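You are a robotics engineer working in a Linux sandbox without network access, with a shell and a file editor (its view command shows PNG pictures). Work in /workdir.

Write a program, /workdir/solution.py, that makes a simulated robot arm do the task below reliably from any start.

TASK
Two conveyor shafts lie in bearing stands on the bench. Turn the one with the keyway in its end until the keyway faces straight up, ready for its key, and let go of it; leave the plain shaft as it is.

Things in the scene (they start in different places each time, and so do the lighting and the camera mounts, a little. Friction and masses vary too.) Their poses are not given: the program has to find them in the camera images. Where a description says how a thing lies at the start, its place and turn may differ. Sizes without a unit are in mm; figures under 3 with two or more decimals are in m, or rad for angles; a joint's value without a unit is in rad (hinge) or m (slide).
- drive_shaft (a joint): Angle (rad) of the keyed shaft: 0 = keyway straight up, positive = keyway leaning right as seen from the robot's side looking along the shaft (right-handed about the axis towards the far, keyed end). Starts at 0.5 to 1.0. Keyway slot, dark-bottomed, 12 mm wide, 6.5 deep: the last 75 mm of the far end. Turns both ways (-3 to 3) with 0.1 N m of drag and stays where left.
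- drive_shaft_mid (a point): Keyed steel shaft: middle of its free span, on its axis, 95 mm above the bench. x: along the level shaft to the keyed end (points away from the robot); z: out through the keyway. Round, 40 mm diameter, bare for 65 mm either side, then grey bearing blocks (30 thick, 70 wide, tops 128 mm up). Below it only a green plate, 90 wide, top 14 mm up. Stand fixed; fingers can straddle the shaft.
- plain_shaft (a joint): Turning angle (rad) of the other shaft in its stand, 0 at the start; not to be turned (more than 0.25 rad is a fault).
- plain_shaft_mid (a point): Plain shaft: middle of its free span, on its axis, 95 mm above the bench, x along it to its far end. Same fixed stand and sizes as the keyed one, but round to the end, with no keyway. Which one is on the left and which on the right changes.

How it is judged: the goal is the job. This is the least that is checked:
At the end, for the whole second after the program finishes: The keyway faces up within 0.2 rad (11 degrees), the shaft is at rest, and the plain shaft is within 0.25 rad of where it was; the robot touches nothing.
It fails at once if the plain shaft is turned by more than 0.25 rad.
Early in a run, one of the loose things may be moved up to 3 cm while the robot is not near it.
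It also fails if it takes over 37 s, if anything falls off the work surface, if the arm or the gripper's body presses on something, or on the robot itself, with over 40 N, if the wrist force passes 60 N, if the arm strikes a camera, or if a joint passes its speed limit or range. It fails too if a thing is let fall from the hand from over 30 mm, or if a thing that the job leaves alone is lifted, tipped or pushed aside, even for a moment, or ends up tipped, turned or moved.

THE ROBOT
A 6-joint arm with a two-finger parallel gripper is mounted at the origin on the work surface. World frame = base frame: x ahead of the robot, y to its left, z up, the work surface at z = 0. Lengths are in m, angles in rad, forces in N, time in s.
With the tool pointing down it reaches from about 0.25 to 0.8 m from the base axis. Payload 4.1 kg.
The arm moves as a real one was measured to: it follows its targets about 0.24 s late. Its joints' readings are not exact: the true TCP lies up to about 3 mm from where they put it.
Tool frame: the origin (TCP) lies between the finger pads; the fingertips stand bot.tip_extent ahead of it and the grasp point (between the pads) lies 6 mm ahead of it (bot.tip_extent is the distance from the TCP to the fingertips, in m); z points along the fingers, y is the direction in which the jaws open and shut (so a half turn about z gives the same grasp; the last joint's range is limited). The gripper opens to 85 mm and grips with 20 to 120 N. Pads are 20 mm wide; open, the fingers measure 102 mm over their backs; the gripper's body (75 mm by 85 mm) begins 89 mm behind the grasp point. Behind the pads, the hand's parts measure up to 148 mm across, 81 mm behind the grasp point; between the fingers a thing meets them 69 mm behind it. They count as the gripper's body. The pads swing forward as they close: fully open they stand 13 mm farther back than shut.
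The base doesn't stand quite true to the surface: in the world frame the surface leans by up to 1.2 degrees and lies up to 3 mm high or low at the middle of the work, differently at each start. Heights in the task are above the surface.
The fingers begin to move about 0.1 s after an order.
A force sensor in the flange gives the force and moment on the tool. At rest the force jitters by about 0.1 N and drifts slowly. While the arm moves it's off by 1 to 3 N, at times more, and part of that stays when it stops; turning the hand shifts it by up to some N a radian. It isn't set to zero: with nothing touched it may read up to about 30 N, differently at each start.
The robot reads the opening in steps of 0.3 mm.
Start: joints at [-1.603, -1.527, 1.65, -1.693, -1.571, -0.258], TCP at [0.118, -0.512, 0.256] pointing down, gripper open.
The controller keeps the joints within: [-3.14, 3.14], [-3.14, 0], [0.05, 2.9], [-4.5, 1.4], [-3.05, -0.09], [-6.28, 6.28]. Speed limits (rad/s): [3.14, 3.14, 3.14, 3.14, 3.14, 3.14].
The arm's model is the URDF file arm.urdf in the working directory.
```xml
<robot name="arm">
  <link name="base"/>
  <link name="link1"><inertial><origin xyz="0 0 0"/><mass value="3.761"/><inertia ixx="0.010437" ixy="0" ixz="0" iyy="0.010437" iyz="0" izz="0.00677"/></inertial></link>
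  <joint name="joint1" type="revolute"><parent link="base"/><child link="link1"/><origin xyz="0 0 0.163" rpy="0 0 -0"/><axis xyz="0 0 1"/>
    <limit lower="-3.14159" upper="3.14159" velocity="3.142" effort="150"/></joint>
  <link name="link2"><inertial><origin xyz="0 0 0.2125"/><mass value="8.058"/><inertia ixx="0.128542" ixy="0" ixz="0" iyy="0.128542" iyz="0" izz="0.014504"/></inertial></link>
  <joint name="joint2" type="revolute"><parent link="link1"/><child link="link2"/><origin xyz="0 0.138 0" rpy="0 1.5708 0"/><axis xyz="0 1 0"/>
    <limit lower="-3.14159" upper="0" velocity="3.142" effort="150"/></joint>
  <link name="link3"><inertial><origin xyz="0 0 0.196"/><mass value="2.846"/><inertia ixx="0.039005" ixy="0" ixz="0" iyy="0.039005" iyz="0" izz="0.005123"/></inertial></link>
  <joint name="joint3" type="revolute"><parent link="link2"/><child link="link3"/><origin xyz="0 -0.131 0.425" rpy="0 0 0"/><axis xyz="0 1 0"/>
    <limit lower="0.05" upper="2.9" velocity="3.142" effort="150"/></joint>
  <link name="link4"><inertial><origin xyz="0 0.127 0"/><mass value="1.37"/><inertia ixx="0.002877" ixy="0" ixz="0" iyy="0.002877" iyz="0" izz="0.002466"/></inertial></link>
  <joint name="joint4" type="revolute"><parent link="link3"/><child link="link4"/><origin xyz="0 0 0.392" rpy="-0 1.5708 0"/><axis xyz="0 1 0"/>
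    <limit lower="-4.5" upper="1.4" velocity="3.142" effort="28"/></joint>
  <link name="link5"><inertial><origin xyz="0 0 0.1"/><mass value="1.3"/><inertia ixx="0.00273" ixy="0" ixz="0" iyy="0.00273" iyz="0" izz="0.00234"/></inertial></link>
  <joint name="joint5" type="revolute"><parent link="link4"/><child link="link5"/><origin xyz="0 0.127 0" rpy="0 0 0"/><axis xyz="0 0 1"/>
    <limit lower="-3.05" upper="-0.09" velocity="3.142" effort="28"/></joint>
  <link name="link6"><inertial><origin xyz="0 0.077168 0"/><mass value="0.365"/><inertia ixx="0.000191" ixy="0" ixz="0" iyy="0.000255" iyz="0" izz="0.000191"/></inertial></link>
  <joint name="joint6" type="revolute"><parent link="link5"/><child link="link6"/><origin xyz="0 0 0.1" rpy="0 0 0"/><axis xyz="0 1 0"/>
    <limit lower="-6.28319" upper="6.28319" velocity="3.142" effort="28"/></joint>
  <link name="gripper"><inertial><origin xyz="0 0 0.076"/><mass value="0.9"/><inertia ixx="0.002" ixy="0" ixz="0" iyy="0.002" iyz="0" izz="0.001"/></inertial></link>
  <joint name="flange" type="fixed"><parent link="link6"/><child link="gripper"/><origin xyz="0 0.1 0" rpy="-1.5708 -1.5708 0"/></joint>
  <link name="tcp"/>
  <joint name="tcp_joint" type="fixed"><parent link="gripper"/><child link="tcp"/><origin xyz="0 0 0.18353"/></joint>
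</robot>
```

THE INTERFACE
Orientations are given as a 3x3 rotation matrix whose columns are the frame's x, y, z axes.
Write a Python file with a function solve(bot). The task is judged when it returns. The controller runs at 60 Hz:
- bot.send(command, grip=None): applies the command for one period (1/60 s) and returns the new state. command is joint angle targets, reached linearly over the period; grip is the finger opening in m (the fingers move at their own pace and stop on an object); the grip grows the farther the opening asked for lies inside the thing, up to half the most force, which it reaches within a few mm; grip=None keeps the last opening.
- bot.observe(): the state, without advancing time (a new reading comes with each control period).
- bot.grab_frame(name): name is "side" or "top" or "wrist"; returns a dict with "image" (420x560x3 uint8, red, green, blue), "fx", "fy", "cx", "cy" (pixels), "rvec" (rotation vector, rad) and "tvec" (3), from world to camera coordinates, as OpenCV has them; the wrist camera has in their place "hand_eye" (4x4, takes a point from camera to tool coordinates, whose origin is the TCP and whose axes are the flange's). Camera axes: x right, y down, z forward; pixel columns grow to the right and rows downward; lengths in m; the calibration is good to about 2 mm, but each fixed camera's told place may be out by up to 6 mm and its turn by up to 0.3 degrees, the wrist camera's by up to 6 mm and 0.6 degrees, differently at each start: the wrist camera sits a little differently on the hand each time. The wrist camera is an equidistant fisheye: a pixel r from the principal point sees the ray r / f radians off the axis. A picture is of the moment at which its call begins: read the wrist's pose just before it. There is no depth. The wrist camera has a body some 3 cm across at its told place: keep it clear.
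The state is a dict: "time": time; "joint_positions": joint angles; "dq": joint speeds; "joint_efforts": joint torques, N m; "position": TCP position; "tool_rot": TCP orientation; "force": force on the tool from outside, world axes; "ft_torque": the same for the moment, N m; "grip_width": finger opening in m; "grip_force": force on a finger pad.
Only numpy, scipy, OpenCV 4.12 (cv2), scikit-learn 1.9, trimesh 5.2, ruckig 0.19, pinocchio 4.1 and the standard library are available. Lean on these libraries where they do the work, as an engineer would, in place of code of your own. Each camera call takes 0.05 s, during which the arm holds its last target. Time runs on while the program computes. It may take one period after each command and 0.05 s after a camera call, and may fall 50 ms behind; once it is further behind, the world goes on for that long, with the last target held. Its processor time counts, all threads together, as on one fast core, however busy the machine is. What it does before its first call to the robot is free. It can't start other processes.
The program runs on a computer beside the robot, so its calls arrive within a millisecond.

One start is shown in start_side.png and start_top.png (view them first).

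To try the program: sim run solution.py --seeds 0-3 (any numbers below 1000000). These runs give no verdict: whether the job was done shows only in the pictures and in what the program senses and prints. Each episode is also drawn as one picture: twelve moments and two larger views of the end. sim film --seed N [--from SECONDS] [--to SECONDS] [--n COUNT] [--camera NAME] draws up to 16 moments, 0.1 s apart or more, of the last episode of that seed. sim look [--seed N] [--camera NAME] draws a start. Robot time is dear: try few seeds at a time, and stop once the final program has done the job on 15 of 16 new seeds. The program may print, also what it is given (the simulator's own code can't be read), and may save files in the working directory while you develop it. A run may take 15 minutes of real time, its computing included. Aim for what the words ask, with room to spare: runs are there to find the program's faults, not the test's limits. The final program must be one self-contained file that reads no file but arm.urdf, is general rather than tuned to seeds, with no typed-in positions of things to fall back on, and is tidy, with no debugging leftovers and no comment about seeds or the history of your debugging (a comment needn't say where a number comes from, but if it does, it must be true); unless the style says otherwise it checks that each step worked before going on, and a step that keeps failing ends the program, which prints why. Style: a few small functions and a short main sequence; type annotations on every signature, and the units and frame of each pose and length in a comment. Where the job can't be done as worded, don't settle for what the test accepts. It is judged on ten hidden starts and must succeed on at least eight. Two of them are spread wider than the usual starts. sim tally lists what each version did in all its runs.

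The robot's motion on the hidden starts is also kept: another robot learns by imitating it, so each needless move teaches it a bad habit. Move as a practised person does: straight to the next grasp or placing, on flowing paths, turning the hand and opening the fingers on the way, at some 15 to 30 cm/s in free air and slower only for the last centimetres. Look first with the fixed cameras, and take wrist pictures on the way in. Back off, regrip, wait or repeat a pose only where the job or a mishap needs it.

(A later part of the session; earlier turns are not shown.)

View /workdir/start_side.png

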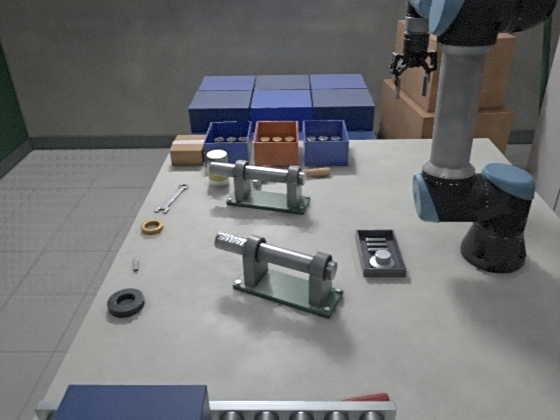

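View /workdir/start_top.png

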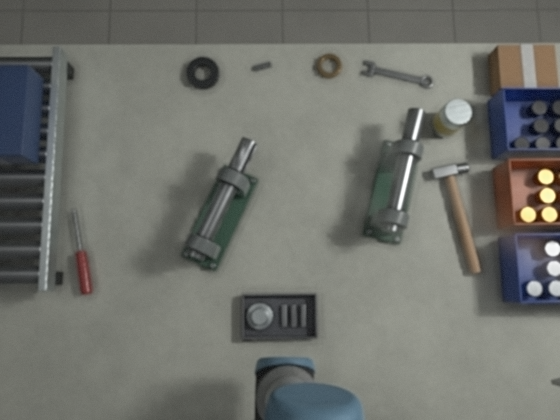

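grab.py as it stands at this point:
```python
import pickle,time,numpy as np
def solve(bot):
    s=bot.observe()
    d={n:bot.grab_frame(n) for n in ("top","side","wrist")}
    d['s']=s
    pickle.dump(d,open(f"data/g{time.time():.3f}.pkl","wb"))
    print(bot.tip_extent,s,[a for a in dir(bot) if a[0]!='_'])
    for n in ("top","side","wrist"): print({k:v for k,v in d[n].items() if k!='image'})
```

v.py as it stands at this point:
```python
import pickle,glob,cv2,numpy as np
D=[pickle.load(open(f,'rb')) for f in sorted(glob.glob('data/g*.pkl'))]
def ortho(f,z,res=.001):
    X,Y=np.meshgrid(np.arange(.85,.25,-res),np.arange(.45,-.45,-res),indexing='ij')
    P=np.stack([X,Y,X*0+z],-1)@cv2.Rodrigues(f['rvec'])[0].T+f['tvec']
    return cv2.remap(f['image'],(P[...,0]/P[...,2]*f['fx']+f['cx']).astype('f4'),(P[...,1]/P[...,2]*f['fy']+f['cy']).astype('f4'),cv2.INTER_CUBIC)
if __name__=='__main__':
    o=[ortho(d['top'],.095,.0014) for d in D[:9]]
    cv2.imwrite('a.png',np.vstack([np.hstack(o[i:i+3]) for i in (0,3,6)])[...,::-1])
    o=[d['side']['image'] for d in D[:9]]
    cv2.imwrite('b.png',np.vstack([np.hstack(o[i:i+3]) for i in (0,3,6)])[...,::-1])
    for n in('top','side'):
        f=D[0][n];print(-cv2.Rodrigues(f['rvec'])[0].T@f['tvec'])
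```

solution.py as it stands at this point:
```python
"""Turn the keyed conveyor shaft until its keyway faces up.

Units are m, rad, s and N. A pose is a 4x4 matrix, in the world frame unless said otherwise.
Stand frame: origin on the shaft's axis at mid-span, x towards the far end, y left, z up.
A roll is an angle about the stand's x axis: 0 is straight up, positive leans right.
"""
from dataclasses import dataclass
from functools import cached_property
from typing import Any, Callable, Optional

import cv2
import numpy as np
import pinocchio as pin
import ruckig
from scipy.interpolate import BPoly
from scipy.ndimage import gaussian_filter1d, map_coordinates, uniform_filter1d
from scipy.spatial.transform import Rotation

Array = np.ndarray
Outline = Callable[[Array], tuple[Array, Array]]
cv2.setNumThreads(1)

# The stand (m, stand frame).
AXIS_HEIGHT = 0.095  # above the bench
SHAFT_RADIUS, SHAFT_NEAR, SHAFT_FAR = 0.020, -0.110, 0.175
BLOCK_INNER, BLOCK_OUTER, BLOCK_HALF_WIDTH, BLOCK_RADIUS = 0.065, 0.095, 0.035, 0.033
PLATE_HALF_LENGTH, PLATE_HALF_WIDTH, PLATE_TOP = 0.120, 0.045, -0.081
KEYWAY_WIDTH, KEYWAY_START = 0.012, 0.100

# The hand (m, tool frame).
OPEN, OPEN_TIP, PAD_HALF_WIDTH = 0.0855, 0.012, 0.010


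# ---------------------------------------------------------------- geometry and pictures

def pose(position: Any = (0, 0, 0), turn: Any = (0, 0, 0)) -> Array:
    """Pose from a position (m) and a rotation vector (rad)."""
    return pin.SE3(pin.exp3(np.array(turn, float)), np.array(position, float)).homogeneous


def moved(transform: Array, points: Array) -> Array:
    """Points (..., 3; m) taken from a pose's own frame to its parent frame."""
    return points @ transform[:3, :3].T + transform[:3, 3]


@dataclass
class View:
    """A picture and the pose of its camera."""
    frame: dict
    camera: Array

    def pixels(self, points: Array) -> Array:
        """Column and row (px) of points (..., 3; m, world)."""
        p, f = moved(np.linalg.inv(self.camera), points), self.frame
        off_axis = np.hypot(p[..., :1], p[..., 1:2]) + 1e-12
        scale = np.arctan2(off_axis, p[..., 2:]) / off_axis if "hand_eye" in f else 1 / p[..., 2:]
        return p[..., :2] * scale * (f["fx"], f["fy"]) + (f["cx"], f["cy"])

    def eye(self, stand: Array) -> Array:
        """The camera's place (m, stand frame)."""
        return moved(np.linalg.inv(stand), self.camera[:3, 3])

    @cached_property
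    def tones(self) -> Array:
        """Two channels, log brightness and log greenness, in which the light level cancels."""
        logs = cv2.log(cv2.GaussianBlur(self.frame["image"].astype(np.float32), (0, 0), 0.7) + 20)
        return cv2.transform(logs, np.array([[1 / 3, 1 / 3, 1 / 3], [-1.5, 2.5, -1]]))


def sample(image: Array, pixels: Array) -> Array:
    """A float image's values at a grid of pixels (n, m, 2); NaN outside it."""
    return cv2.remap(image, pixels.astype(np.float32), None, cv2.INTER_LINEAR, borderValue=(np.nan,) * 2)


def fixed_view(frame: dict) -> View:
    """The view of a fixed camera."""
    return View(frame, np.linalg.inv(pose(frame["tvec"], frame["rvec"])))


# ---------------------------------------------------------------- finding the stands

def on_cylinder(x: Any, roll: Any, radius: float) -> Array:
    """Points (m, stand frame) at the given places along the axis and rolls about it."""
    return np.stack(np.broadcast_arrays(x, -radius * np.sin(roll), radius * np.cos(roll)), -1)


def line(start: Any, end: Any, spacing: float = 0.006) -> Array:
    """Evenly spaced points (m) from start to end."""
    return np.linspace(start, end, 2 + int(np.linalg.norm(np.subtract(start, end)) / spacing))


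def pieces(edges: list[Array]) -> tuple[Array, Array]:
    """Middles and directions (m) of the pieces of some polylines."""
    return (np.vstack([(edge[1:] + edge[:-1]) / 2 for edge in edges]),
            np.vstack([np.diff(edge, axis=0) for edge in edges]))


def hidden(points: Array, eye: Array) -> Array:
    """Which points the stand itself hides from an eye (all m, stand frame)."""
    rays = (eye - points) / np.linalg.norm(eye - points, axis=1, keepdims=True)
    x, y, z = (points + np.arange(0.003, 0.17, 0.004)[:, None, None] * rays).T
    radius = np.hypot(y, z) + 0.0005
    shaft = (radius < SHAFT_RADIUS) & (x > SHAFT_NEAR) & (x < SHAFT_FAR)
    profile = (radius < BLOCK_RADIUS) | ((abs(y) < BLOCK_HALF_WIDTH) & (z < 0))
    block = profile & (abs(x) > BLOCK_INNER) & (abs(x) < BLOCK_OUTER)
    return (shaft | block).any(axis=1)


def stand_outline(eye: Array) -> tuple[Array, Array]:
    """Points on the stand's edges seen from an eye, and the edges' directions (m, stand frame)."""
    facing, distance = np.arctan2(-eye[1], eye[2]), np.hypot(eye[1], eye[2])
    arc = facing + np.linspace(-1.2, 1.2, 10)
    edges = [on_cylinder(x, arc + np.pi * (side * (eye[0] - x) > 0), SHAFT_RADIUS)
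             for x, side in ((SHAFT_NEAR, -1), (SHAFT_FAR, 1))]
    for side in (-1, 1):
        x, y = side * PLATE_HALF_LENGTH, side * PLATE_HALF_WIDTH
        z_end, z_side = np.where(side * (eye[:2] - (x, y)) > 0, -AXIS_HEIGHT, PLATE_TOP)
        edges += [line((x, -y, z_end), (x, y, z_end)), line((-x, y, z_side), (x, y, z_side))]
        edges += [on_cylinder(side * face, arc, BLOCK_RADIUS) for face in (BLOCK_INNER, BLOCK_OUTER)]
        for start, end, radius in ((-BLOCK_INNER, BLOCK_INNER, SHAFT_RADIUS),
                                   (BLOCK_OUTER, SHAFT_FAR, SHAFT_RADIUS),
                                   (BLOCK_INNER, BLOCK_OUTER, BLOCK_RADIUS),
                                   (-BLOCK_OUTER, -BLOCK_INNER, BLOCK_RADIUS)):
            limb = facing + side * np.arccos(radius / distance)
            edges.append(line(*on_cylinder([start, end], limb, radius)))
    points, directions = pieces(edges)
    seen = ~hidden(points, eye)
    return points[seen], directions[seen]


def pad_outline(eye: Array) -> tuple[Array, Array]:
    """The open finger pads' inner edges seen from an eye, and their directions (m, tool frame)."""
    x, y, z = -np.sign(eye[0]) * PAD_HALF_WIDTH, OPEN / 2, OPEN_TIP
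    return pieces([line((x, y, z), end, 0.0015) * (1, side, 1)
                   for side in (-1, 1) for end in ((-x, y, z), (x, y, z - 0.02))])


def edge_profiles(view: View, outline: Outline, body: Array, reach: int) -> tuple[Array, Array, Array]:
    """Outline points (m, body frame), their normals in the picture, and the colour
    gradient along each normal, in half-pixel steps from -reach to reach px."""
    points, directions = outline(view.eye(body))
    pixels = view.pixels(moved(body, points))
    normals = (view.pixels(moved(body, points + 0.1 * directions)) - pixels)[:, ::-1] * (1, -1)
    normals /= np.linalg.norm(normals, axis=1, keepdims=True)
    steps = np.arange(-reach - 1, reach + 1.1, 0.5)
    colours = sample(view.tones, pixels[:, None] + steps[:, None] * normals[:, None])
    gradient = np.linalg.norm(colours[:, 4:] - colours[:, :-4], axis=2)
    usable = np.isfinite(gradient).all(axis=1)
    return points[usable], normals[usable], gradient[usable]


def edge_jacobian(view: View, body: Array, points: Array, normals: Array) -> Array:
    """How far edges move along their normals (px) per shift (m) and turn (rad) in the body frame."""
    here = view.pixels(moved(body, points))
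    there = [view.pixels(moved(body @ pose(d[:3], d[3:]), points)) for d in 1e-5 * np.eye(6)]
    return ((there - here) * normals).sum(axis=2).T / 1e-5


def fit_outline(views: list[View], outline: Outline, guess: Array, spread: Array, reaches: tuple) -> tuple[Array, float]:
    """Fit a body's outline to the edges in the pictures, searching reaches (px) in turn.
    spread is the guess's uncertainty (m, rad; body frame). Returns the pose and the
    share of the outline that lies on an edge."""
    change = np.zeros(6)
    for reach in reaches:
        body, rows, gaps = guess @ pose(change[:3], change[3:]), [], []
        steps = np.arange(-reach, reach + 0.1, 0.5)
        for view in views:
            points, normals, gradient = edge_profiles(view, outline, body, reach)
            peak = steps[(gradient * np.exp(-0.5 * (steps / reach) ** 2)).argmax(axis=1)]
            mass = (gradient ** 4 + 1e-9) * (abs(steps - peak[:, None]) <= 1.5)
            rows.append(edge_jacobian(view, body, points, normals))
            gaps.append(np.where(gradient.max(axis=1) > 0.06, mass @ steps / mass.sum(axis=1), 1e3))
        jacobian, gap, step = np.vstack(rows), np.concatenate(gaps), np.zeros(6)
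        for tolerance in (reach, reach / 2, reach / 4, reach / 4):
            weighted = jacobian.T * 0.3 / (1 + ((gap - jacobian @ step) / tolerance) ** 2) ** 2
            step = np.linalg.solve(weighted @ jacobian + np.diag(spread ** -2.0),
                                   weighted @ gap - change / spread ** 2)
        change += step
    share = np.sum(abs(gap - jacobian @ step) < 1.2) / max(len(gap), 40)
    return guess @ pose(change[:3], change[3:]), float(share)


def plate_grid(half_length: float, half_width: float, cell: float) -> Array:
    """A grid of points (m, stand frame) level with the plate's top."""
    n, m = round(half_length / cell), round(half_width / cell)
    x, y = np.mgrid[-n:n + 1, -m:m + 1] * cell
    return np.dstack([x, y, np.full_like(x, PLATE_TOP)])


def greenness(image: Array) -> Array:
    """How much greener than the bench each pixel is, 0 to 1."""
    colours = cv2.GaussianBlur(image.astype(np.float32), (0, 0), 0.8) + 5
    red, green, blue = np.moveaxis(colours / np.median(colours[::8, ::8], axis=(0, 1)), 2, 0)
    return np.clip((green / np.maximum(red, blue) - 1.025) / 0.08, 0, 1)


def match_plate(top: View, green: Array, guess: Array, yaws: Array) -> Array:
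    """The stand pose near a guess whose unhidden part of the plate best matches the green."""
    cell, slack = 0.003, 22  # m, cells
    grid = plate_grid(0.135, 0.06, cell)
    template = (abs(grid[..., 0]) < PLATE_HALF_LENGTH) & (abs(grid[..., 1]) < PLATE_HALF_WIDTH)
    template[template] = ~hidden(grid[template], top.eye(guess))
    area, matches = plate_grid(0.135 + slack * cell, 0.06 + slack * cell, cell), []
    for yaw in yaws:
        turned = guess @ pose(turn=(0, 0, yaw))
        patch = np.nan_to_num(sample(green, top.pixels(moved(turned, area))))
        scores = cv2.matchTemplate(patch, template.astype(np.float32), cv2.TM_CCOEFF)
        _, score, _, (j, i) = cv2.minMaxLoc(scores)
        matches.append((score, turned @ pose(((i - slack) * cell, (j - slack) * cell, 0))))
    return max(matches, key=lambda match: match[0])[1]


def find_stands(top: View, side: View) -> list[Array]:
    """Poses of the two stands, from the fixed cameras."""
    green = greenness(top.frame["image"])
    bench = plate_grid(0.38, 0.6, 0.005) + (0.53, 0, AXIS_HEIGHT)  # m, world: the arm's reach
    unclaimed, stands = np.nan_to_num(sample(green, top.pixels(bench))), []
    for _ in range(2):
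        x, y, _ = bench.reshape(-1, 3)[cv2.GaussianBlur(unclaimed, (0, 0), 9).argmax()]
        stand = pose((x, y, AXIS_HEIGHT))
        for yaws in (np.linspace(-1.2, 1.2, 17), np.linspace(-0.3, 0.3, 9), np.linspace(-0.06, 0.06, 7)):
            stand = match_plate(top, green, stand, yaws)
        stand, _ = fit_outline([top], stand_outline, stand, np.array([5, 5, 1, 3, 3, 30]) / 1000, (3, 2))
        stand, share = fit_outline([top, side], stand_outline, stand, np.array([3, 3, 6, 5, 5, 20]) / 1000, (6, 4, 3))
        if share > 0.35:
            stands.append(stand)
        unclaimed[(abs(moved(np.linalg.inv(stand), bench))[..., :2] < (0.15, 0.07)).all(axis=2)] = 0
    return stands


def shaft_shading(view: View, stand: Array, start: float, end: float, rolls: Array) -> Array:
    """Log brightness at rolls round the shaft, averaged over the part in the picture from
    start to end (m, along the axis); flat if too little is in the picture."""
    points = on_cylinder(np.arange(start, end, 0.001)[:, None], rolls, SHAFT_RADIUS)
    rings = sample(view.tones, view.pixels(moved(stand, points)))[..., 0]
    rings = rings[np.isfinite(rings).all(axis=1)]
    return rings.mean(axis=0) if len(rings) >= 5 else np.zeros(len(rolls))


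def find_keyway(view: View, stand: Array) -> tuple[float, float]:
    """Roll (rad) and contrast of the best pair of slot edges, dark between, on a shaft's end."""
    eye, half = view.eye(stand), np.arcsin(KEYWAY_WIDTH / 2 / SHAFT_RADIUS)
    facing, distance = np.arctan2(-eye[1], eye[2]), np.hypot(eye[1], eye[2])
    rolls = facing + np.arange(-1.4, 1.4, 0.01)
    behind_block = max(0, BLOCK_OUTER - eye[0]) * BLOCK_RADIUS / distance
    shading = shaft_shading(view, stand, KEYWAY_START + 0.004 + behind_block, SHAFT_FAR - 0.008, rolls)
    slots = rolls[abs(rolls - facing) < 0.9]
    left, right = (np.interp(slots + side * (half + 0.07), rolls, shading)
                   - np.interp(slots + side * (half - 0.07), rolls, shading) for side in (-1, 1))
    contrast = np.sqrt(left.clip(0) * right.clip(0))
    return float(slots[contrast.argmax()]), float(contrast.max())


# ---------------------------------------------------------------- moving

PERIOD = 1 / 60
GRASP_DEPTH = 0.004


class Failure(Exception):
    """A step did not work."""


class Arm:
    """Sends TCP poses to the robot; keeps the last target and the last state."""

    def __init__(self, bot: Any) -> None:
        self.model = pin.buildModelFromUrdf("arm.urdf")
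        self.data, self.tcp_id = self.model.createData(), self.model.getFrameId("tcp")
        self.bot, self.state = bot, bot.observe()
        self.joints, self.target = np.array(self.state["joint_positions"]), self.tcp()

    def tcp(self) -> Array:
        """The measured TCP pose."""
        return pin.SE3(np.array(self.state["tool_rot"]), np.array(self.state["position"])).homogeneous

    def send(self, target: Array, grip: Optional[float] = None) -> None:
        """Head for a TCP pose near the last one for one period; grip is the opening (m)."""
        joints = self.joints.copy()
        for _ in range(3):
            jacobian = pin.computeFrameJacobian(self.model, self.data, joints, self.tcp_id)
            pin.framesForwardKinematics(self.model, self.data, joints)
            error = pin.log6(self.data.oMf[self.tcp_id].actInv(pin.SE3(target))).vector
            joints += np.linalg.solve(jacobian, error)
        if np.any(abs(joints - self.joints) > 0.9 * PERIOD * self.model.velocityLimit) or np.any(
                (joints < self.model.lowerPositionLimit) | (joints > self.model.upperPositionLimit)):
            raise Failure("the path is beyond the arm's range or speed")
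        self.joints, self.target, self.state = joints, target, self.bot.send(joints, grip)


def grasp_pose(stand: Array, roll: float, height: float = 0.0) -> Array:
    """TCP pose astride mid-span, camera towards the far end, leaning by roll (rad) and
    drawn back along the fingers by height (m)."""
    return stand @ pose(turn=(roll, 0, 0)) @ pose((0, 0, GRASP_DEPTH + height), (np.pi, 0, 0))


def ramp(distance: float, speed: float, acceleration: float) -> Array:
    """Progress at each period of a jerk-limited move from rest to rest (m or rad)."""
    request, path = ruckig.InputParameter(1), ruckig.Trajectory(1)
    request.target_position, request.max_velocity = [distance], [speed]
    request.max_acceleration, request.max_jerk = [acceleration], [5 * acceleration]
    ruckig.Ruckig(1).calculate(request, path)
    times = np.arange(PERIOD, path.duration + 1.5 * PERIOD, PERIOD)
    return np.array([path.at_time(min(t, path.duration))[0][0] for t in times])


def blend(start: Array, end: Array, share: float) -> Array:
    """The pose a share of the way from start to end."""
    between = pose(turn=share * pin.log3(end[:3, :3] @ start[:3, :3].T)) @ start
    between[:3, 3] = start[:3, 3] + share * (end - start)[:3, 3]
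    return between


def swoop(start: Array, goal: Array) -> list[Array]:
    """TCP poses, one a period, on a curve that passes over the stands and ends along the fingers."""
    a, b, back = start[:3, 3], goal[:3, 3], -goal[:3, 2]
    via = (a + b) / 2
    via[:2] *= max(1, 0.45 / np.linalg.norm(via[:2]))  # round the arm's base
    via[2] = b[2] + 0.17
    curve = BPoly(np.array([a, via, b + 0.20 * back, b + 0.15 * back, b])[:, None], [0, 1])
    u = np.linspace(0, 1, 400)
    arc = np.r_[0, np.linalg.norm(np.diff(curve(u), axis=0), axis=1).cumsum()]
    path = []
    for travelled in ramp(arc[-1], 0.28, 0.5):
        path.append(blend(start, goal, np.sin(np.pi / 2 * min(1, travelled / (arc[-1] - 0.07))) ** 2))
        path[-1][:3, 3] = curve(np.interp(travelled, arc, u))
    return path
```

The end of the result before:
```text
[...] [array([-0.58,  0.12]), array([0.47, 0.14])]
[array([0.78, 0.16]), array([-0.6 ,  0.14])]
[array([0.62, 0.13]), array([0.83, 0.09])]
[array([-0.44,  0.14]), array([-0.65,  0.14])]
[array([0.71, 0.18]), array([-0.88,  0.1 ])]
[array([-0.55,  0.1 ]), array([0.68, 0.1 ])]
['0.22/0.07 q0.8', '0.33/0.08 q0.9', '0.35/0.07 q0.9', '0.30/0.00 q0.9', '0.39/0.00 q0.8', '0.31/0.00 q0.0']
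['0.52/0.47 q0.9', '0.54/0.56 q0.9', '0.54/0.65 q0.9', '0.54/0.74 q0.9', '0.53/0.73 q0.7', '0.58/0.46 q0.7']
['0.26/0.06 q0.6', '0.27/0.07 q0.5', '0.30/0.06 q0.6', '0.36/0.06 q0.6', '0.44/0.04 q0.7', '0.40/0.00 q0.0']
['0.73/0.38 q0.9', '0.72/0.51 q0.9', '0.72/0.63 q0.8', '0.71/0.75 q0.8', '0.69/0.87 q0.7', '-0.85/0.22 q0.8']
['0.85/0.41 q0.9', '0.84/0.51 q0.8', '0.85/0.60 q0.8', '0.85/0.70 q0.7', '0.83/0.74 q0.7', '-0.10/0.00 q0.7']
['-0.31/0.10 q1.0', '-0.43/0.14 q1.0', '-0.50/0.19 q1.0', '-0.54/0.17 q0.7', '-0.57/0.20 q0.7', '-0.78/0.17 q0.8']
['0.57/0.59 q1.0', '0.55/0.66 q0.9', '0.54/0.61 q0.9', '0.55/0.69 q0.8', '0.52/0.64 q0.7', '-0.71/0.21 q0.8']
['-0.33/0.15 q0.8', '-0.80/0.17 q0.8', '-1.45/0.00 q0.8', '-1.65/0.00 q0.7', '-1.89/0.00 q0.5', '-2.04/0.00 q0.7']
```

```bash
cd /workdir; sim run grab.py --seeds 10-29 >/dev/null; cat > t7.py <<'E'
from v import *
from solution import *
E=[]
for n,d in enumerate(D):
    top=fixed_view(d['top']);st=sorted(find_stands(top,fixed_view(d['side'])),key=lambda s:-s[1,3]);o=[]
    for s in st:
        s,q=fit_outline([top],stand_outline,s,np.array([5,5,1,3,3,30])/1e3,(3,2))
        eye=top.eye(s);f=np.arctan2(-eye[1],eye[2]);r=f+np.arcsin(np.linspace(-.8,.8,33))
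        e=shaft_shading(top,s,.11,.165,r);m=shaft_shading(top,s,.01,.05,r)
        df=m-e
        dip=(np.minimum(np.maximum.accumulate(e[16:]),9)-e[16:]).max()
        o.append("%5.2f %5.2f %5.2f %5.2f q%.2f"%(df[18:].max()-np.median(df[:16]),df[18:].max(),df.std(),e[:14].min()-e[20:].min(),q)+" (%.2f %.2f %.2f)"%(*s[:2,3],np.arctan2(s[1,0],s[0,0])))
        x,y=np.mgrid[.19:0:-.0006,.035:-.035:-.0006]
        E.append((1.3*sample(top.frame['image'].astype('f4'),top.pixels(moved(s,np.dstack([x,y,0*x]))))).clip(0,255).astype('u1'))
        cv2.putText(E[-1],str(n),(2,15),0,.6,(255,0,0),2)
    print(n,' | '.join(o))
cv2.imwrite('b.png',np.vstack([np.hstack(E[i:i+12]) for i in range(0,60,12)])[...,::-1])
E
python t7.py
```

View /workdir/b.png

```text
0  0.81  0.70  0.29  0.07 q0.71 (0.56 0.25 0.10) |  0.20  0.26  0.13 -0.34 q0.81 (0.64 -0.13 0.06)
1  0.04  0.10  0.03 -0.01 q0.92 (0.43 0.26 -0.01) |  0.24  0.27  0.08  0.36 q0.93 (0.58 -0.17 0.77)
2  1.05  0.90  0.40  0.09 q0.73 (0.49 0.17 -0.23) |  0.34  0.34  0.12 -0.28 q0.88 (0.60 -0.09 -0.11)
3  0.39  0.31  0.15 -0.23 q0.67 (0.46 0.23 -0.35) |  0.33  0.08  0.12  0.08 q0.89 (0.41 -0.25 -0.06)
4  0.47  0.35  0.17 -0.33 q0.73 (0.44 0.21 0.03) |  0.79  0.70  0.27  0.09 q0.80 (0.59 -0.27 0.12)
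5  0.97  0.87  0.34  0.11 q0.81 (0.61 0.13 -0.09) |  0.28  0.25  0.16 -0.41 q0.75 (0.55 -0.16 -0.21)
6  0.98  0.83  0.35 -0.06 q0.74 (0.53 0.17 0.30) | -0.02 -0.05  0.07 -0.26 q0.88 (0.54 -0.08 -0.11)
7  0.41  0.30  0.15 -0.37 q0.82 (0.44 0.32 0.18) |  0.73  0.51  0.28 -0.10 q0.78 (0.56 -0.21 -0.42)
8  1.23  1.04  0.44  0.14 q0.85 (0.48 0.15 -0.02) |  0.31  0.25  0.12 -0.41 q0.81 (0.57 -0.16 0.26)
9  0.09  0.06  0.04 -0.11 q0.89 (0.50 0.28 0.26) |  0.35  0.39  0.14  0.02 q0.95 (0.65 -0.20 -0.21)
10  0.11  0.18  0.06 -0.19 q0.87 (0.39 0.35 -0.33) |  0.04  0.02  0.03 -0.07 q0.88 (0.45 -0.30 -0.25)
11  0.98  0.79  0.35  0.05 q0.87 (0.42 0.15 -0.42) |  0.02  0.06  0.04 -0.51 q0.83 (0.59 -0.20 -0.73)
12  0.51  0.37  0.22 -0.18 q0.69 (0.54 0.13 -0.18) |  0.05  0.06  0.07 -0.52 q0.70 (0.49 -0.30 -0.18)
13  0.24  0.22  0.09 -0.26 q0.85 (0.60 0.13 -0.38) |  0.24  0.25  0.09 -0.10 q0.83 (0.45 -0.24 -0.04)
14  0.11  0.08  0.06 -0.21 q0.86 (0.54 0.24 0.02) |  0.30  0.26  0.11  0.17 q0.90 (0.63 -0.12 0.15)
15  0.57  0.45  0.23  0.01 q0.66 (0.50 0.20 -0.64) |  0.10  0.12  0.04 -0.16 q0.93 (0.49 -0.29 -0.64)
16  0.05  0.09  0.07 -0.21 q0.96 (0.62 0.09 -0.25) |  0.26  0.10  0.11  0.08 q0.97 (0.45 -0.22 -0.37)
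17  1.07  0.88  0.40 -0.06 q0.67 (0.58 0.10 -0.09) |  0.11  0.04  0.07 -0.39 q0.68 (0.43 -0.16 0.24)
18  0.15  0.15  0.06 -0.18 q0.93 (0.62 0.18 0.05) |  1.04  0.99  0.42  0.02 q0.76 (0.65 -0.26 -0.82)
19  0.11  0.09  0.06 -0.12 q0.82 (0.52 0.32 0.44) |  0.61  0.47  0.22 -0.17 q0.86 (0.60 -0.16 -0.17)
20  0.53  0.41  0.19  0.09 q0.77 (0.59 0.19 -0.62) |  0.10  0.07  0.04 -0.35 q0.83 (0.44 -0.20 -0.17)
21  0.19  0.14  0.07 -0.23 q0.94 (0.48 0.12 0.39) |  0.53  0.41  0.19  0.02 q0.77 (0.58 -0.20 0.33)
22  1.25  1.07  0.45  0.21 q0.84 (0.60 0.29 -0.21) | -0.02 -0.03  0.06 -0.27 q0.87 (0.49 -0.23 -0.40)
23  0.10  0.10  0.15 -0.39 q0.71 (0.50 0.06 0.29) |  0.42  0.23  0.18 -0.23 q0.87 (0.62 -0.08 0.17)
24  0.02 -0.04  0.05 -0.17 q0.86 (0.44 0.12 -0.71) |  0.43  0.33  0.17 -0.22 q0.81 (0.63 -0.22 0.16)
25  0.74  0.74  0.27  0.26 q0.83 (0.56 0.23 -0.30) |  0.07  0.02  0.03 -0.06 q0.83 (0.50 -0.18 0.66)
26  0.04  0.08  0.07 -0.51 q0.78 (0.58 0.04 -0.04) |  0.29  0.12  0.12 -0.27 q0.91 (0.49 -0.16 -0.37)
27  0.60  0.60  0.21  0.34 q0.83 (0.58 0.24 0.45) |  0.25  0.20  0.10 -0.28 q0.86 (0.54 -0.29 -0.34)
28  0.40  0.31  0.14  0.26 q0.84 (0.48 0.21 -0.66) |  0.33  0.30  0.12 -0.54 q0.89 (0.48 -0.10 0.56)
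29  1.03  0.94  0.39  0.03 q0.84 (0.54 0.09 -0.35) |  0.24  0.19  0.11 -0.25 q0.65 (0.61 -0.31 -0.17)
```

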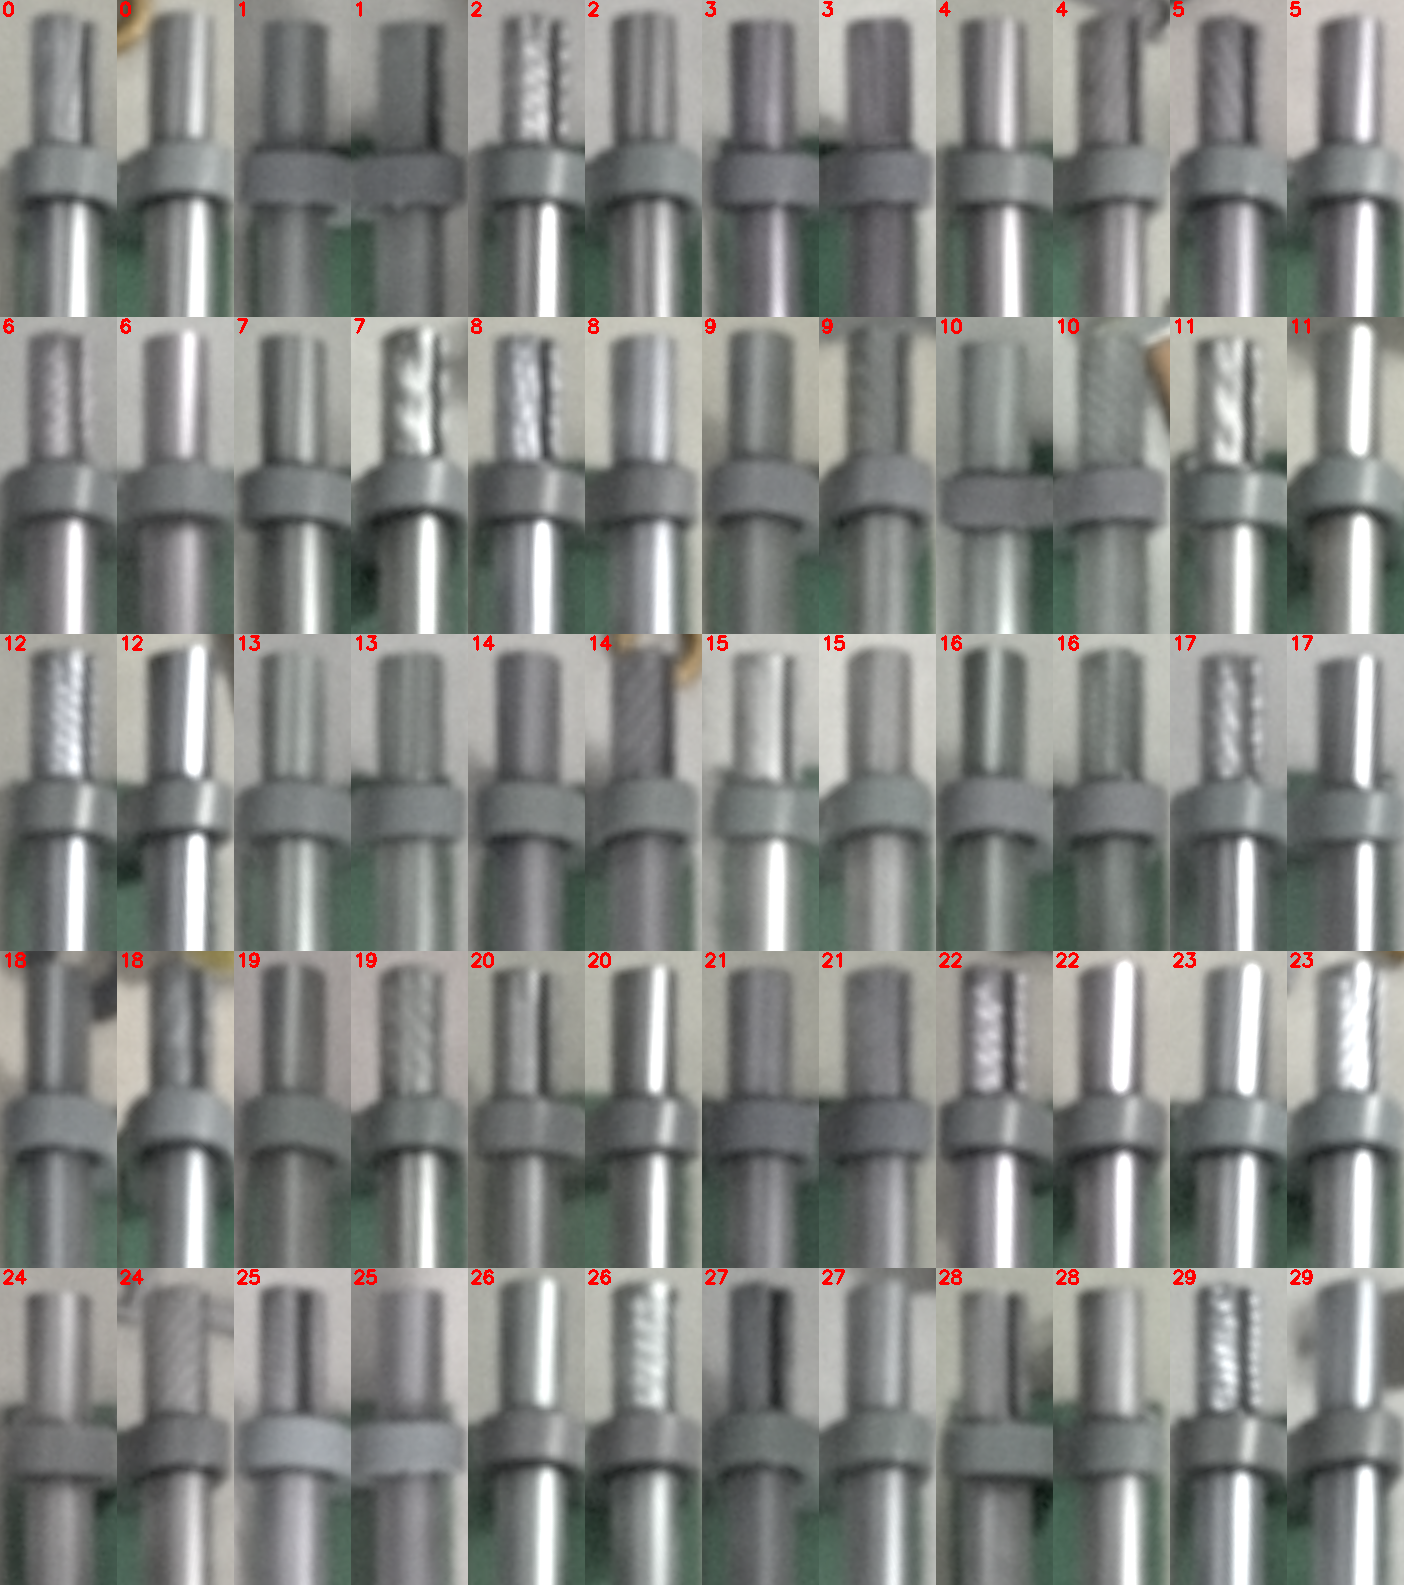

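```bash
cd /workdir; python - <<'E'
s=open('solution.py').read()
arm=s[s.index('class Arm:'):s.index('def grasp_pose')]
s=s[:s.index('def shaft_shading')]+'''# ---------------------------------------------------------------- finding the keyway

def shaft_shading(view: View, stand: Array, start: float, end: float, rolls: Array) -> Array:
    """Log brightness at rolls round the shaft, averaged over the part in the picture from
    start to end (m, stand x); flat if too little is in the picture."""
    points = on_cylinder(np.linspace(start, end, 60)[:, None], rolls, SHAFT_RADIUS)
    rings = sample(view.tones, view.pixels(moved(stand, points)))[..., 0]
    rings = rings[np.isfinite(rings).all(axis=1)]
    return rings.mean(axis=0) if len(rings) >= 5 else np.zeros(len(rolls))


def keyway_hint(top: View, stand: Array) -> float:
    """How dark the right of a shaft's end is from above, against its left and the free span."""
    stand, _ = fit_outline([top], stand_outline, stand, SPREAD_ON_BENCH, (3, 2))
    rolls = bearing(top.eye(stand))[0] + np.arcsin(np.linspace(-0.8, 0.8, 33))
    end = shaft_shading(top, stand, KEYWAY_START + 0.01, SHAFT_FAR - 0.01, rolls)
    darker = shaft_shading(top, stand, 0.01, BLOCK_INNER - 0.015, rolls) - end
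    return float(darker[18:].max() - np.median(darker[:16]) + end[:14].min() - end[20:].min())


def find_keyway(view: View, stand: Array) -> tuple[float, float]:
    """Roll (rad) and contrast of the best pair of slot edges, dark between, on a shaft's end.
    Reflections that run along the free span too are discounted."""
    eye, half = view.eye(stand), np.arcsin(KEYWAY_WIDTH / 2 / SHAFT_RADIUS)
    facing, distance = bearing(eye)
    rolls, slots = facing + np.arange(-1.4, 1.4, 0.01), facing + np.arange(-0.9, 0.9, 0.005)

    def contrasts(start: float, end: float) -> Array:
        shading = shaft_shading(view, stand, start, end, rolls)
        left, right = (np.interp(slots + side * (half + 0.07), rolls, shading)
                       - np.interp(slots + side * (half - 0.07), rolls, shading) for side in (-1, 1))
        return gaussian_filter1d(np.sqrt(left.clip(0) * right.clip(0)), 4)

    behind_block = np.clip((BLOCK_OUTER - eye[0]) * BLOCK_RADIUS / distance, 0, 0.04)  # m
    end = contrasts(KEYWAY_START + 0.004 + behind_block, SHAFT_FAR - 0.008)
    best = end.argmax()
    return float(slots[best]), float(end[best] - contrasts(0.03, BLOCK_INNER - 0.01)[best])


@dataclass
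class Sighting:
    """What is known of a shaft: its stand's pose and, if seen, the keyway's roll (rad)."""
    stand: Array
    keyway: Optional[float] = None


def calibrate_wrist(frame: dict) -> Array:
    """The wrist camera's pose in the tool frame, corrected by where it sees the open pads."""
    told = np.array(frame["hand_eye"])
    tool, share = fit_outline([View(frame, told)], pad_outline, np.eye(4), SPREAD_MOUNT, (12, 6, 4, 3, 2))
    return np.linalg.inv(tool) @ told if share > 0.7 else told


def sight(view: View, stand: Array) -> Sighting:
    """Refine a stand's pose in a wrist picture and look for its keyway."""
    fitted, share = fit_outline([view], stand_outline, stand, SPREAD_WRIST, (14, 10, 6, 4, 3, 2))
    if share < MIN_FIT:
        return Sighting(stand)
    roll, contrast = find_keyway(view, fitted)
    return Sighting(fitted, roll if contrast > MIN_CONTRAST else None)


# ---------------------------------------------------------------- moving

'''+arm.replace('''self.tcp()

    def tcp''','''self.tcp()
        self.velocity = np.zeros(3)  # of the target; m/s, world
        self.hand_eye = calibrate_wrist(bot.grab_frame("wrist"))

    def look(self) -> View:
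        """Take a wrist picture."""
        self.state = self.bot.observe()
        return View(self.bot.grab_frame("wrist"), self.tcp() @ self.hand_eye)

    def tcp''').replace("        self.joints, self.target, self.state =","        self.velocity = (target - self.target)[:3, 3] / PERIOD\n        self.joints, self.target, self.state =")+'''def grasp_pose(stand: Array, roll: float) -> Array:
    """TCP pose astride mid-span, camera towards the far end, leaning by roll (rad)."""
    return stand @ pose(turn=(roll, 0, 0)) @ pose((0, 0, GRASP_DEPTH), (np.pi, 0, 0))


def ramp(distance: float, speed: float, acceleration: float, start_speed: float = 0.0) -> Array:
    """Progress (m or rad) at each period of a jerk-limited move that ends at rest."""
    request, path = ruckig.InputParameter(1), ruckig.Trajectory(1)
    request.current_velocity, request.target_position = [start_speed], [distance]
    request.max_velocity, request.max_acceleration = [speed], [acceleration]
    request.max_jerk = [5 * acceleration]
    ruckig.Ruckig(1).calculate(request, path)
    times = np.arange(PERIOD, path.duration + 1.5 * PERIOD, PERIOD)
    return np.array([path.at_time(min(t, path.duration))[0][0] for t in times])


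def blend(start: Array, end: Array, share: float) -> Array:
    """The pose a share of the way from start to end."""
    between = pose(turn=share * pin.log3(end[:3, :3] @ start[:3, :3].T)) @ start
    between[:3, 3] = start[:3, 3] + share * (end - start)[:3, 3]
    return between


def swoop(start: Array, velocity: Array, goal: Array) -> Iterator[Array]:
    """TCP poses, one a period, on a curve that leaves at a velocity (m/s, world), passes
    over the stands and comes in along the fingers."""
    a, b, back = start[:3, 3], goal[:3, 3], -goal[:3, 2]
    via = (a + b) / 2
    via[:2] *= max(1, 0.45 / np.linalg.norm(via[:2]))  # m from the base axis
    via[2] = b[2] + 0.17  # m
    knots = [a, a + 0.25 * velocity, via, b + 0.19 * back, b + 0.13 * back, b]  # m, world
    curve, u = BPoly(np.array(knots)[:, None], [0, 1]), np.linspace(0, 1, 600)
    arc = np.r_[0, np.linalg.norm(np.diff(curve(u), axis=0), axis=1).cumsum()]
    progress = ramp(arc[-1], SPEED, ACCELERATION, np.linalg.norm(velocity))
    for travelled, position in zip(progress, curve(np.interp(progress, arc, u))):
        step = blend(start, goal, np.sin(np.pi / 2 * min(1, travelled / (0.88 * arc[-1]))) ** 2)
        step[:3, 3] = position
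        yield step


class Hold:
    """The hand on the shaft: rolls about its axis, and gives way to forces from the fixed stand."""

    def __init__(self, arm: Arm) -> None:
        self.arm, self.unloaded = arm, np.array(arm.state["force"])  # N, world
        self.load = np.zeros(3)  # smoothed; N, world

    def step(self, roll: float = 0.0, grip: Optional[float] = None) -> None:
        """Roll on by roll (rad) in one period; grip is the opening (m)."""
        self.load += 0.3 * (self.arm.state["force"] - self.unloaded - self.load)
        size = np.linalg.norm(self.load)
        if size > MAX_LOAD:
            raise Failure(f"the shaft pushes back with {size:.0f} N")
        give = self.load * max(0, 1 - FREE_LOAD / (size + 1e-9)) * GIVE * PERIOD
        about_axis = pose((0, 0, GRASP_DEPTH), (roll, 0, 0)) @ pose((0, 0, -GRASP_DEPTH))
        self.arm.send(pose(give) @ self.arm.target @ about_axis, grip)

    def until(self, done: Callable[[], bool], complaint: str, grip: Optional[float] = None) -> None:
        """Stay in place until done, for two seconds at most."""
        for _ in range(round(2 / PERIOD)):
            if done():
                return
            self.step(grip=grip)
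        raise Failure(complaint)


# ---------------------------------------------------------------- the job

def survey(arm: Arm) -> list[Array]:
    """The stands' poses, the likelier keyed one first; in doubt, the nearer one."""
    top, side = (fixed_view(arm.bot.grab_frame(name)) for name in ("top", "side"))
    stands = find_stands(top, side)
    if not stands:
        raise Failure("the fixed cameras show no bearing stand")
    return sorted(stands, key=lambda stand: 0.5 * apart(stand, arm.target) - keyway_hint(top, stand))


def approach(arm: Arm, stand: Array) -> Optional[Sighting]:
    """Bring the open fingers astride a shaft, steering by wrist pictures on the way.
    Breaks off, still well above it, and returns None if it shows no keyway."""
    planned = goal = eased = aim = grasp_pose(stand, USUAL_LEAN)
    looks, keyway, unloaded = list(LOOK_DISTANCES), None, np.array(arm.state["force"])
    for step in swoop(arm.target, arm.velocity, planned):
        eased = blend(eased, goal, 0.15)
        aim = blend(aim, eased, 0.15)
        arm.send(step @ np.linalg.inv(planned) @ aim, None if keyway is None else CLEAR_OPENING)
        if np.linalg.norm(arm.state["force"] - unloaded) > BUMP_LOAD:
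            raise Failure("the hand met something on its way to the shaft")
        if looks and apart(arm.tcp(), goal) < looks[0]:
            looks.pop(0)
            seen = sight(arm.look(), stand)
            if seen.keyway is not None:
                stand, keyway = seen.stand, seen.keyway
                goal = grasp_pose(stand, np.clip(LEAN_SHARE * keyway, -MAX_LEAN, MAX_LEAN))
            elif keyway is None and len(looks) < 2:
                return None
    return Sighting(stand, keyway)


def reach_keyed_shaft(arm: Arm, stands: list[Array]) -> Sighting:
    """Approach the stands in turn until one shows a keyway."""
    for stand in stands + stands[:len(stands) - 1]:
        seen = approach(arm, stand)
        if seen:
            return seen
    raise Failure("the wrist camera finds no keyway")


def grip_shaft(arm: Arm) -> Hold:
    """Close the fingers on the shaft, slowing as they meet it."""
    hold, diameter = Hold(arm), 2 * SHAFT_RADIUS
    for closed in ramp(CLEAR_OPENING - GRIP_OPENING, 0.08, 0.3):
        hold.step(grip=CLEAR_OPENING - closed)
        if arm.state["grip_width"] > diameter + 0.012:
            hold.unloaded += 0.3 * (arm.state["force"] - hold.unloaded)
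    hold.until(lambda: arm.state["grip_force"] > MIN_GRIP and abs(arm.state["grip_width"] - diameter) < 0.004,
               "the fingers did not close on the shaft")
    return hold


def turn_up(arm: Arm, hold: Hold, seen: Sighting) -> None:
    """Roll the held shaft until the wrist camera sees the keyway up, or the hand can lean no farther."""
    for _ in range(TRIES):
        lean, _ = bearing(seen.stand[:3, :3].T @ -arm.target[:3, 2])
        turn = np.clip(lean - seen.keyway, -MAX_LEAN, MAX_LEAN) - lean
        for roll in np.diff(ramp(turn, TURN_SPEED, TURN_ACCELERATION), prepend=0):
            hold.step(roll)
        hold.until(lambda: np.linalg.norm((arm.tcp() - arm.target)[:3, 2]) < 0.01, "the turn stalled")
        seen = sight(arm.look(), seen.stand)
        if seen.keyway is None or abs(seen.keyway) < AIM_TOLERANCE:
            return


def let_go(arm: Arm, hold: Hold, stand: Array) -> Sighting:
    """Open the fingers, draw back along them, and see how the shaft was left."""
    hold.until(lambda: arm.state["grip_width"] > 2 * SHAFT_RADIUS + 0.012, "the fingers did not open",
               CLEAR_OPENING)
    start = arm.target
    for back in ramp(RETREAT, SPEED, 1.5 * ACCELERATION):
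        arm.send(start @ pose((0, 0, -back)))
    return sight(arm.look(), stand)


def align_keyway(arm: Arm) -> float:
    """Do the job; returns the keyway's roll (rad) as last seen."""
    stands = survey(arm)
    for _ in range(TRIES):
        seen = reach_keyed_shaft(arm, stands)
        hold = grip_shaft(arm)
        turn_up(arm, hold, seen)
        seen = let_go(arm, hold, seen.stand)
        if seen.keyway is not None and abs(seen.keyway) < DONE_TOLERANCE:
            return seen.keyway
        stands = [seen.stand]
    raise Failure(f"the keyway is not seen facing up after {TRIES} tries")


def solve(bot: Any) -> None:
    """Turn the keyway up; on a failure, open the hand and say why."""
    arm = Arm(bot)
    try:
        print(f"Done: the keyway is {align_keyway(arm):+.3f} rad from straight up.")
    except Failure as failure:
        print(f"Stopped: {failure}.")
        for _ in range(round(0.6 / PERIOD)):
            bot.send(arm.state["joint_positions"], OPEN)
'''
s=s.replace('from typing import Any, Callable, Optional','from typing import Any, Callable, Iterator, Optional')
s=s.replace(', map_coordinates, uniform_filter1d\nfrom scipy.spatial.transform import Rotation','')
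a=s.index('# The hand (m');b=s.index('# ------------')
s=s[:a]+'''# The hand (m, tool frame).
PAD_GAP, PAD_TIP, PAD_HALF_WIDTH = 0.087, 0.011, 0.010  # the open pads, as the wrist camera sees them
OPEN, CLEAR_OPENING, GRIP_OPENING = 0.085, 0.070, 0.037
GRASP_DEPTH = 0.003  # the held shaft's axis lies this far ahead of the TCP

# Seeing. A spread is a pose's uncertainty: shifts (m) and turns (rad) in the body's own frame.
SPREAD_ON_BENCH = np.array([5, 5, 1, 3, 3, 30]) / 1000
SPREAD_IN_HEIGHT = np.array([3, 3, 6, 5, 5, 20]) / 1000
SPREAD_WRIST = np.array([5, 5, 5, 8, 8, 15]) / 1000
SPREAD_MOUNT = np.array([4, 4, 4, 5, 5, 5]) / 1000
MIN_FIT = 0.35  # share of a stand's outline that must lie on edges
MIN_CONTRAST = 0.22  # step in log brightness at the keyway's edges
LOOK_DISTANCES = (0.25, 0.17, 0.10)  # m from the TCP to the grasp

# Moving.
PERIOD = 1 / 60  # s
SPEED, ACCELERATION, RETREAT = 0.28, 0.5, 0.08  # m/s, m/s^2, m back along the fingers
TURN_SPEED, TURN_ACCELERATION = 0.7, 2.0  # rad/s, rad/s^2
LEAN_SHARE = 0.6  # of the keyway's roll: the hand swings through upright as it turns the shaft
USUAL_LEAN, MAX_LEAN = 0.45, 0.7  # rad: before the keyway is measured, and at most
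GIVE = 0.0004  # m/s per N of load beyond FREE_LOAD
FREE_LOAD, BUMP_LOAD, MAX_LOAD, MIN_GRIP = 3.0, 20.0, 45.0, 10.0  # N
AIM_TOLERANCE, DONE_TOLERANCE = 0.06, 0.10  # rad: to let go, and to finish
TRIES = 3


class Failure(Exception):
    """A step did not work."""


'''+s[b:]
s=s.replace('OPEN / 2, OPEN_TIP','PAD_GAP / 2, PAD_TIP')
s=s.replace('facing, distance = np.arctan2(-eye[1], eye[2]), np.hypot(eye[1], eye[2])','facing, distance = bearing(eye)')
s=s.replace('def line(start','''def bearing(point: Array) -> tuple[float, float]:
    """Roll (rad) about the shaft's axis and distance (m) from it of a point (m, stand frame)."""
    return np.arctan2(-point[1], point[2]), np.hypot(point[1], point[2])


def line(start''')
s=s.replace('@dataclass\nclass View','''def apart(a: Array, b: Array) -> float:
    """Distance (m) between the origins of two poses."""
    return float(np.linalg.norm((a - b)[:3, 3]))


@dataclass
class View''')
open('solution.py','w').write(s)
E
cat > tail.py <<'E'

import pickle as _p, time as _t
_L={'looks':[],'log':[]};_fk=find_keyway;_send=Arm.send;_solve=solve;_step=Hold.step
def find_keyway(v,s):
    r=_fk(v,s);_L['looks'].append((v.frame,v.camera,s,r));print(' look t%.2f'%_L['log'][-1][0]['time'],np.round(s[:3,3]*1e3,1),'roll %.3f c %.2f'%r);return r
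def _s(self,T,g=None):
    _send(self,T,g);_L['log'].append((self.state,T,g))
Arm.send=_s
def _st(self,*a,**k):
    _step(self,*a,**k);A=self.arm;_L.setdefault('h',[]).append([A.state['time'],*(A.target[:3,:3].T@self.load),A.state['grip_width']*1e3,A.state['grip_force'],*(A.target@[0,0,GRASP_DEPTH,1])[:3]*1e3])
Hold.step=_st
def solve(bot):
    _L.clear();_L.update(looks=[],log=[]);_solve(bot)
    if 'h' in _L: h=np.array(_L['h']);print(' maxload',abs(h[:,1:4]).max(0).round(1),'grip',h[:,5].max().round(),'give',(h[-1,6:]-h[0,6:]).round(1))
    _p.dump(_L,open(f"data/r{_t.time():.3f}.pkl","wb"))
E
cat solution.py tail.py > dev.py; sim run dev.py --seeds 0-2
cat > h.py <<'E'
import pickle,glob,sys,numpy as np
np.set_printoptions(suppress=True,precision=1,linewidth=150)
for f in sorted(glob.glob('data/r*'))[-int(sys.argv[1]):]:
    h=np.array(pickle.load(open(f,'rb'))['h']);h[:,6:]-=h[0,6:];print(h[::7])
E
python h.py 3
```

```text
seed 0: ran (10.1 s, 0.12 s of it while the program computed)
  peaks (forces smoothed over 0.04 s; joint_speed as a share of its limit): {'wrist_N': 21.55, 'joint_speed': 0.22}
  printed:
     look t3.32 [550.2 244.9  96.9] roll 0.972 c 0.46
     look t3.67 [550.  243.7  96. ] roll 0.965 c 0.51
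     look t4.00 [550.1 241.1  97.9] roll 0.959 c 0.58
     look t7.58 [551.5 239.1 100.4] roll 0.022 c 0.97
     look t8.75 [551.3 239.2  99.3] roll 0.022 c 0.95
    Done: the keyway is +0.022 rad from straight up.
     maxload [ 8.4 16.7 13.1] grip 43.0 give [0.4 0.7 2.4]
seed 1: ran (7.84 s, 0.09 s of it while the program computed)
  peaks (forces smoothed over 0.04 s; joint_speed as a share of its limit): {'wrist_N': 5.11, 'joint_speed': 0.31}
  printed:
     look t2.23 [ 586.2 -183.2   95.1] roll -0.608 c -0.08
     look t2.64 [ 584.9 -182.1   90.9] roll -0.571 c -0.06
     look t4.04 [431.6 250.9  93.7] roll -0.233 c -0.00
     look t4.42 [430.7 248.2  95.9] roll -0.379 c 0.01
     look t5.42 [ 584.7 -182.4   97.7] roll 0.470 c 0.14
     look t5.89 [ 577.1 -172.3   92.6] roll 0.362 c 0.06
    Stopped: the wrist camera finds no keyway.
seed 2: ran (10.31 s, 0.14 s of it while the program computed)
  peaks (forces smoothed over 0.04 s; joint_speed as a share of its limit): {'wrist_N': 24.89, 'joint_speed': 0.24}
  printed:
     look t2.98 [490.4 169.6  91.8] roll 0.828 c 0.28
     look t3.34 [489.2 167.8  91.9] roll 0.817 c 0.32
     look t3.66 [488.3 165.6  94.9] roll 0.808 c 0.48
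     look t7.03 [488.9 164.7  96.3] roll 0.069 c 1.04
     look t7.79 [488.9 164.8  96.9] roll -0.001 c 1.08
     look t8.96 [488.8 163.5  95.4] roll -0.053 c 0.99
    Done: the keyway is -0.053 rad from straight up.
     maxload [12.3  7.2 21.6] grip 44.0 give [ 0.1 -0.8  1.5]
seed 0 drawn, picture: /workdir/pics/film_37_0.png
seed 1 drawn, picture: /workdir/pics/film_37_1.png
seed 2 drawn, picture: /workdir/pics/film_37_2.png
3 run
Traceback (most recent call last):
  File "/workdir/h.py", line 4, in <module>
    h=np.array(pickle.load(open(f,'rb'))['h']);h[:,6:]-=h[0,6:];print(h[::7])
               ~~~~~~~~~~~~~~~~~~~~~~~~~^^^^^
KeyError: 'h'
```

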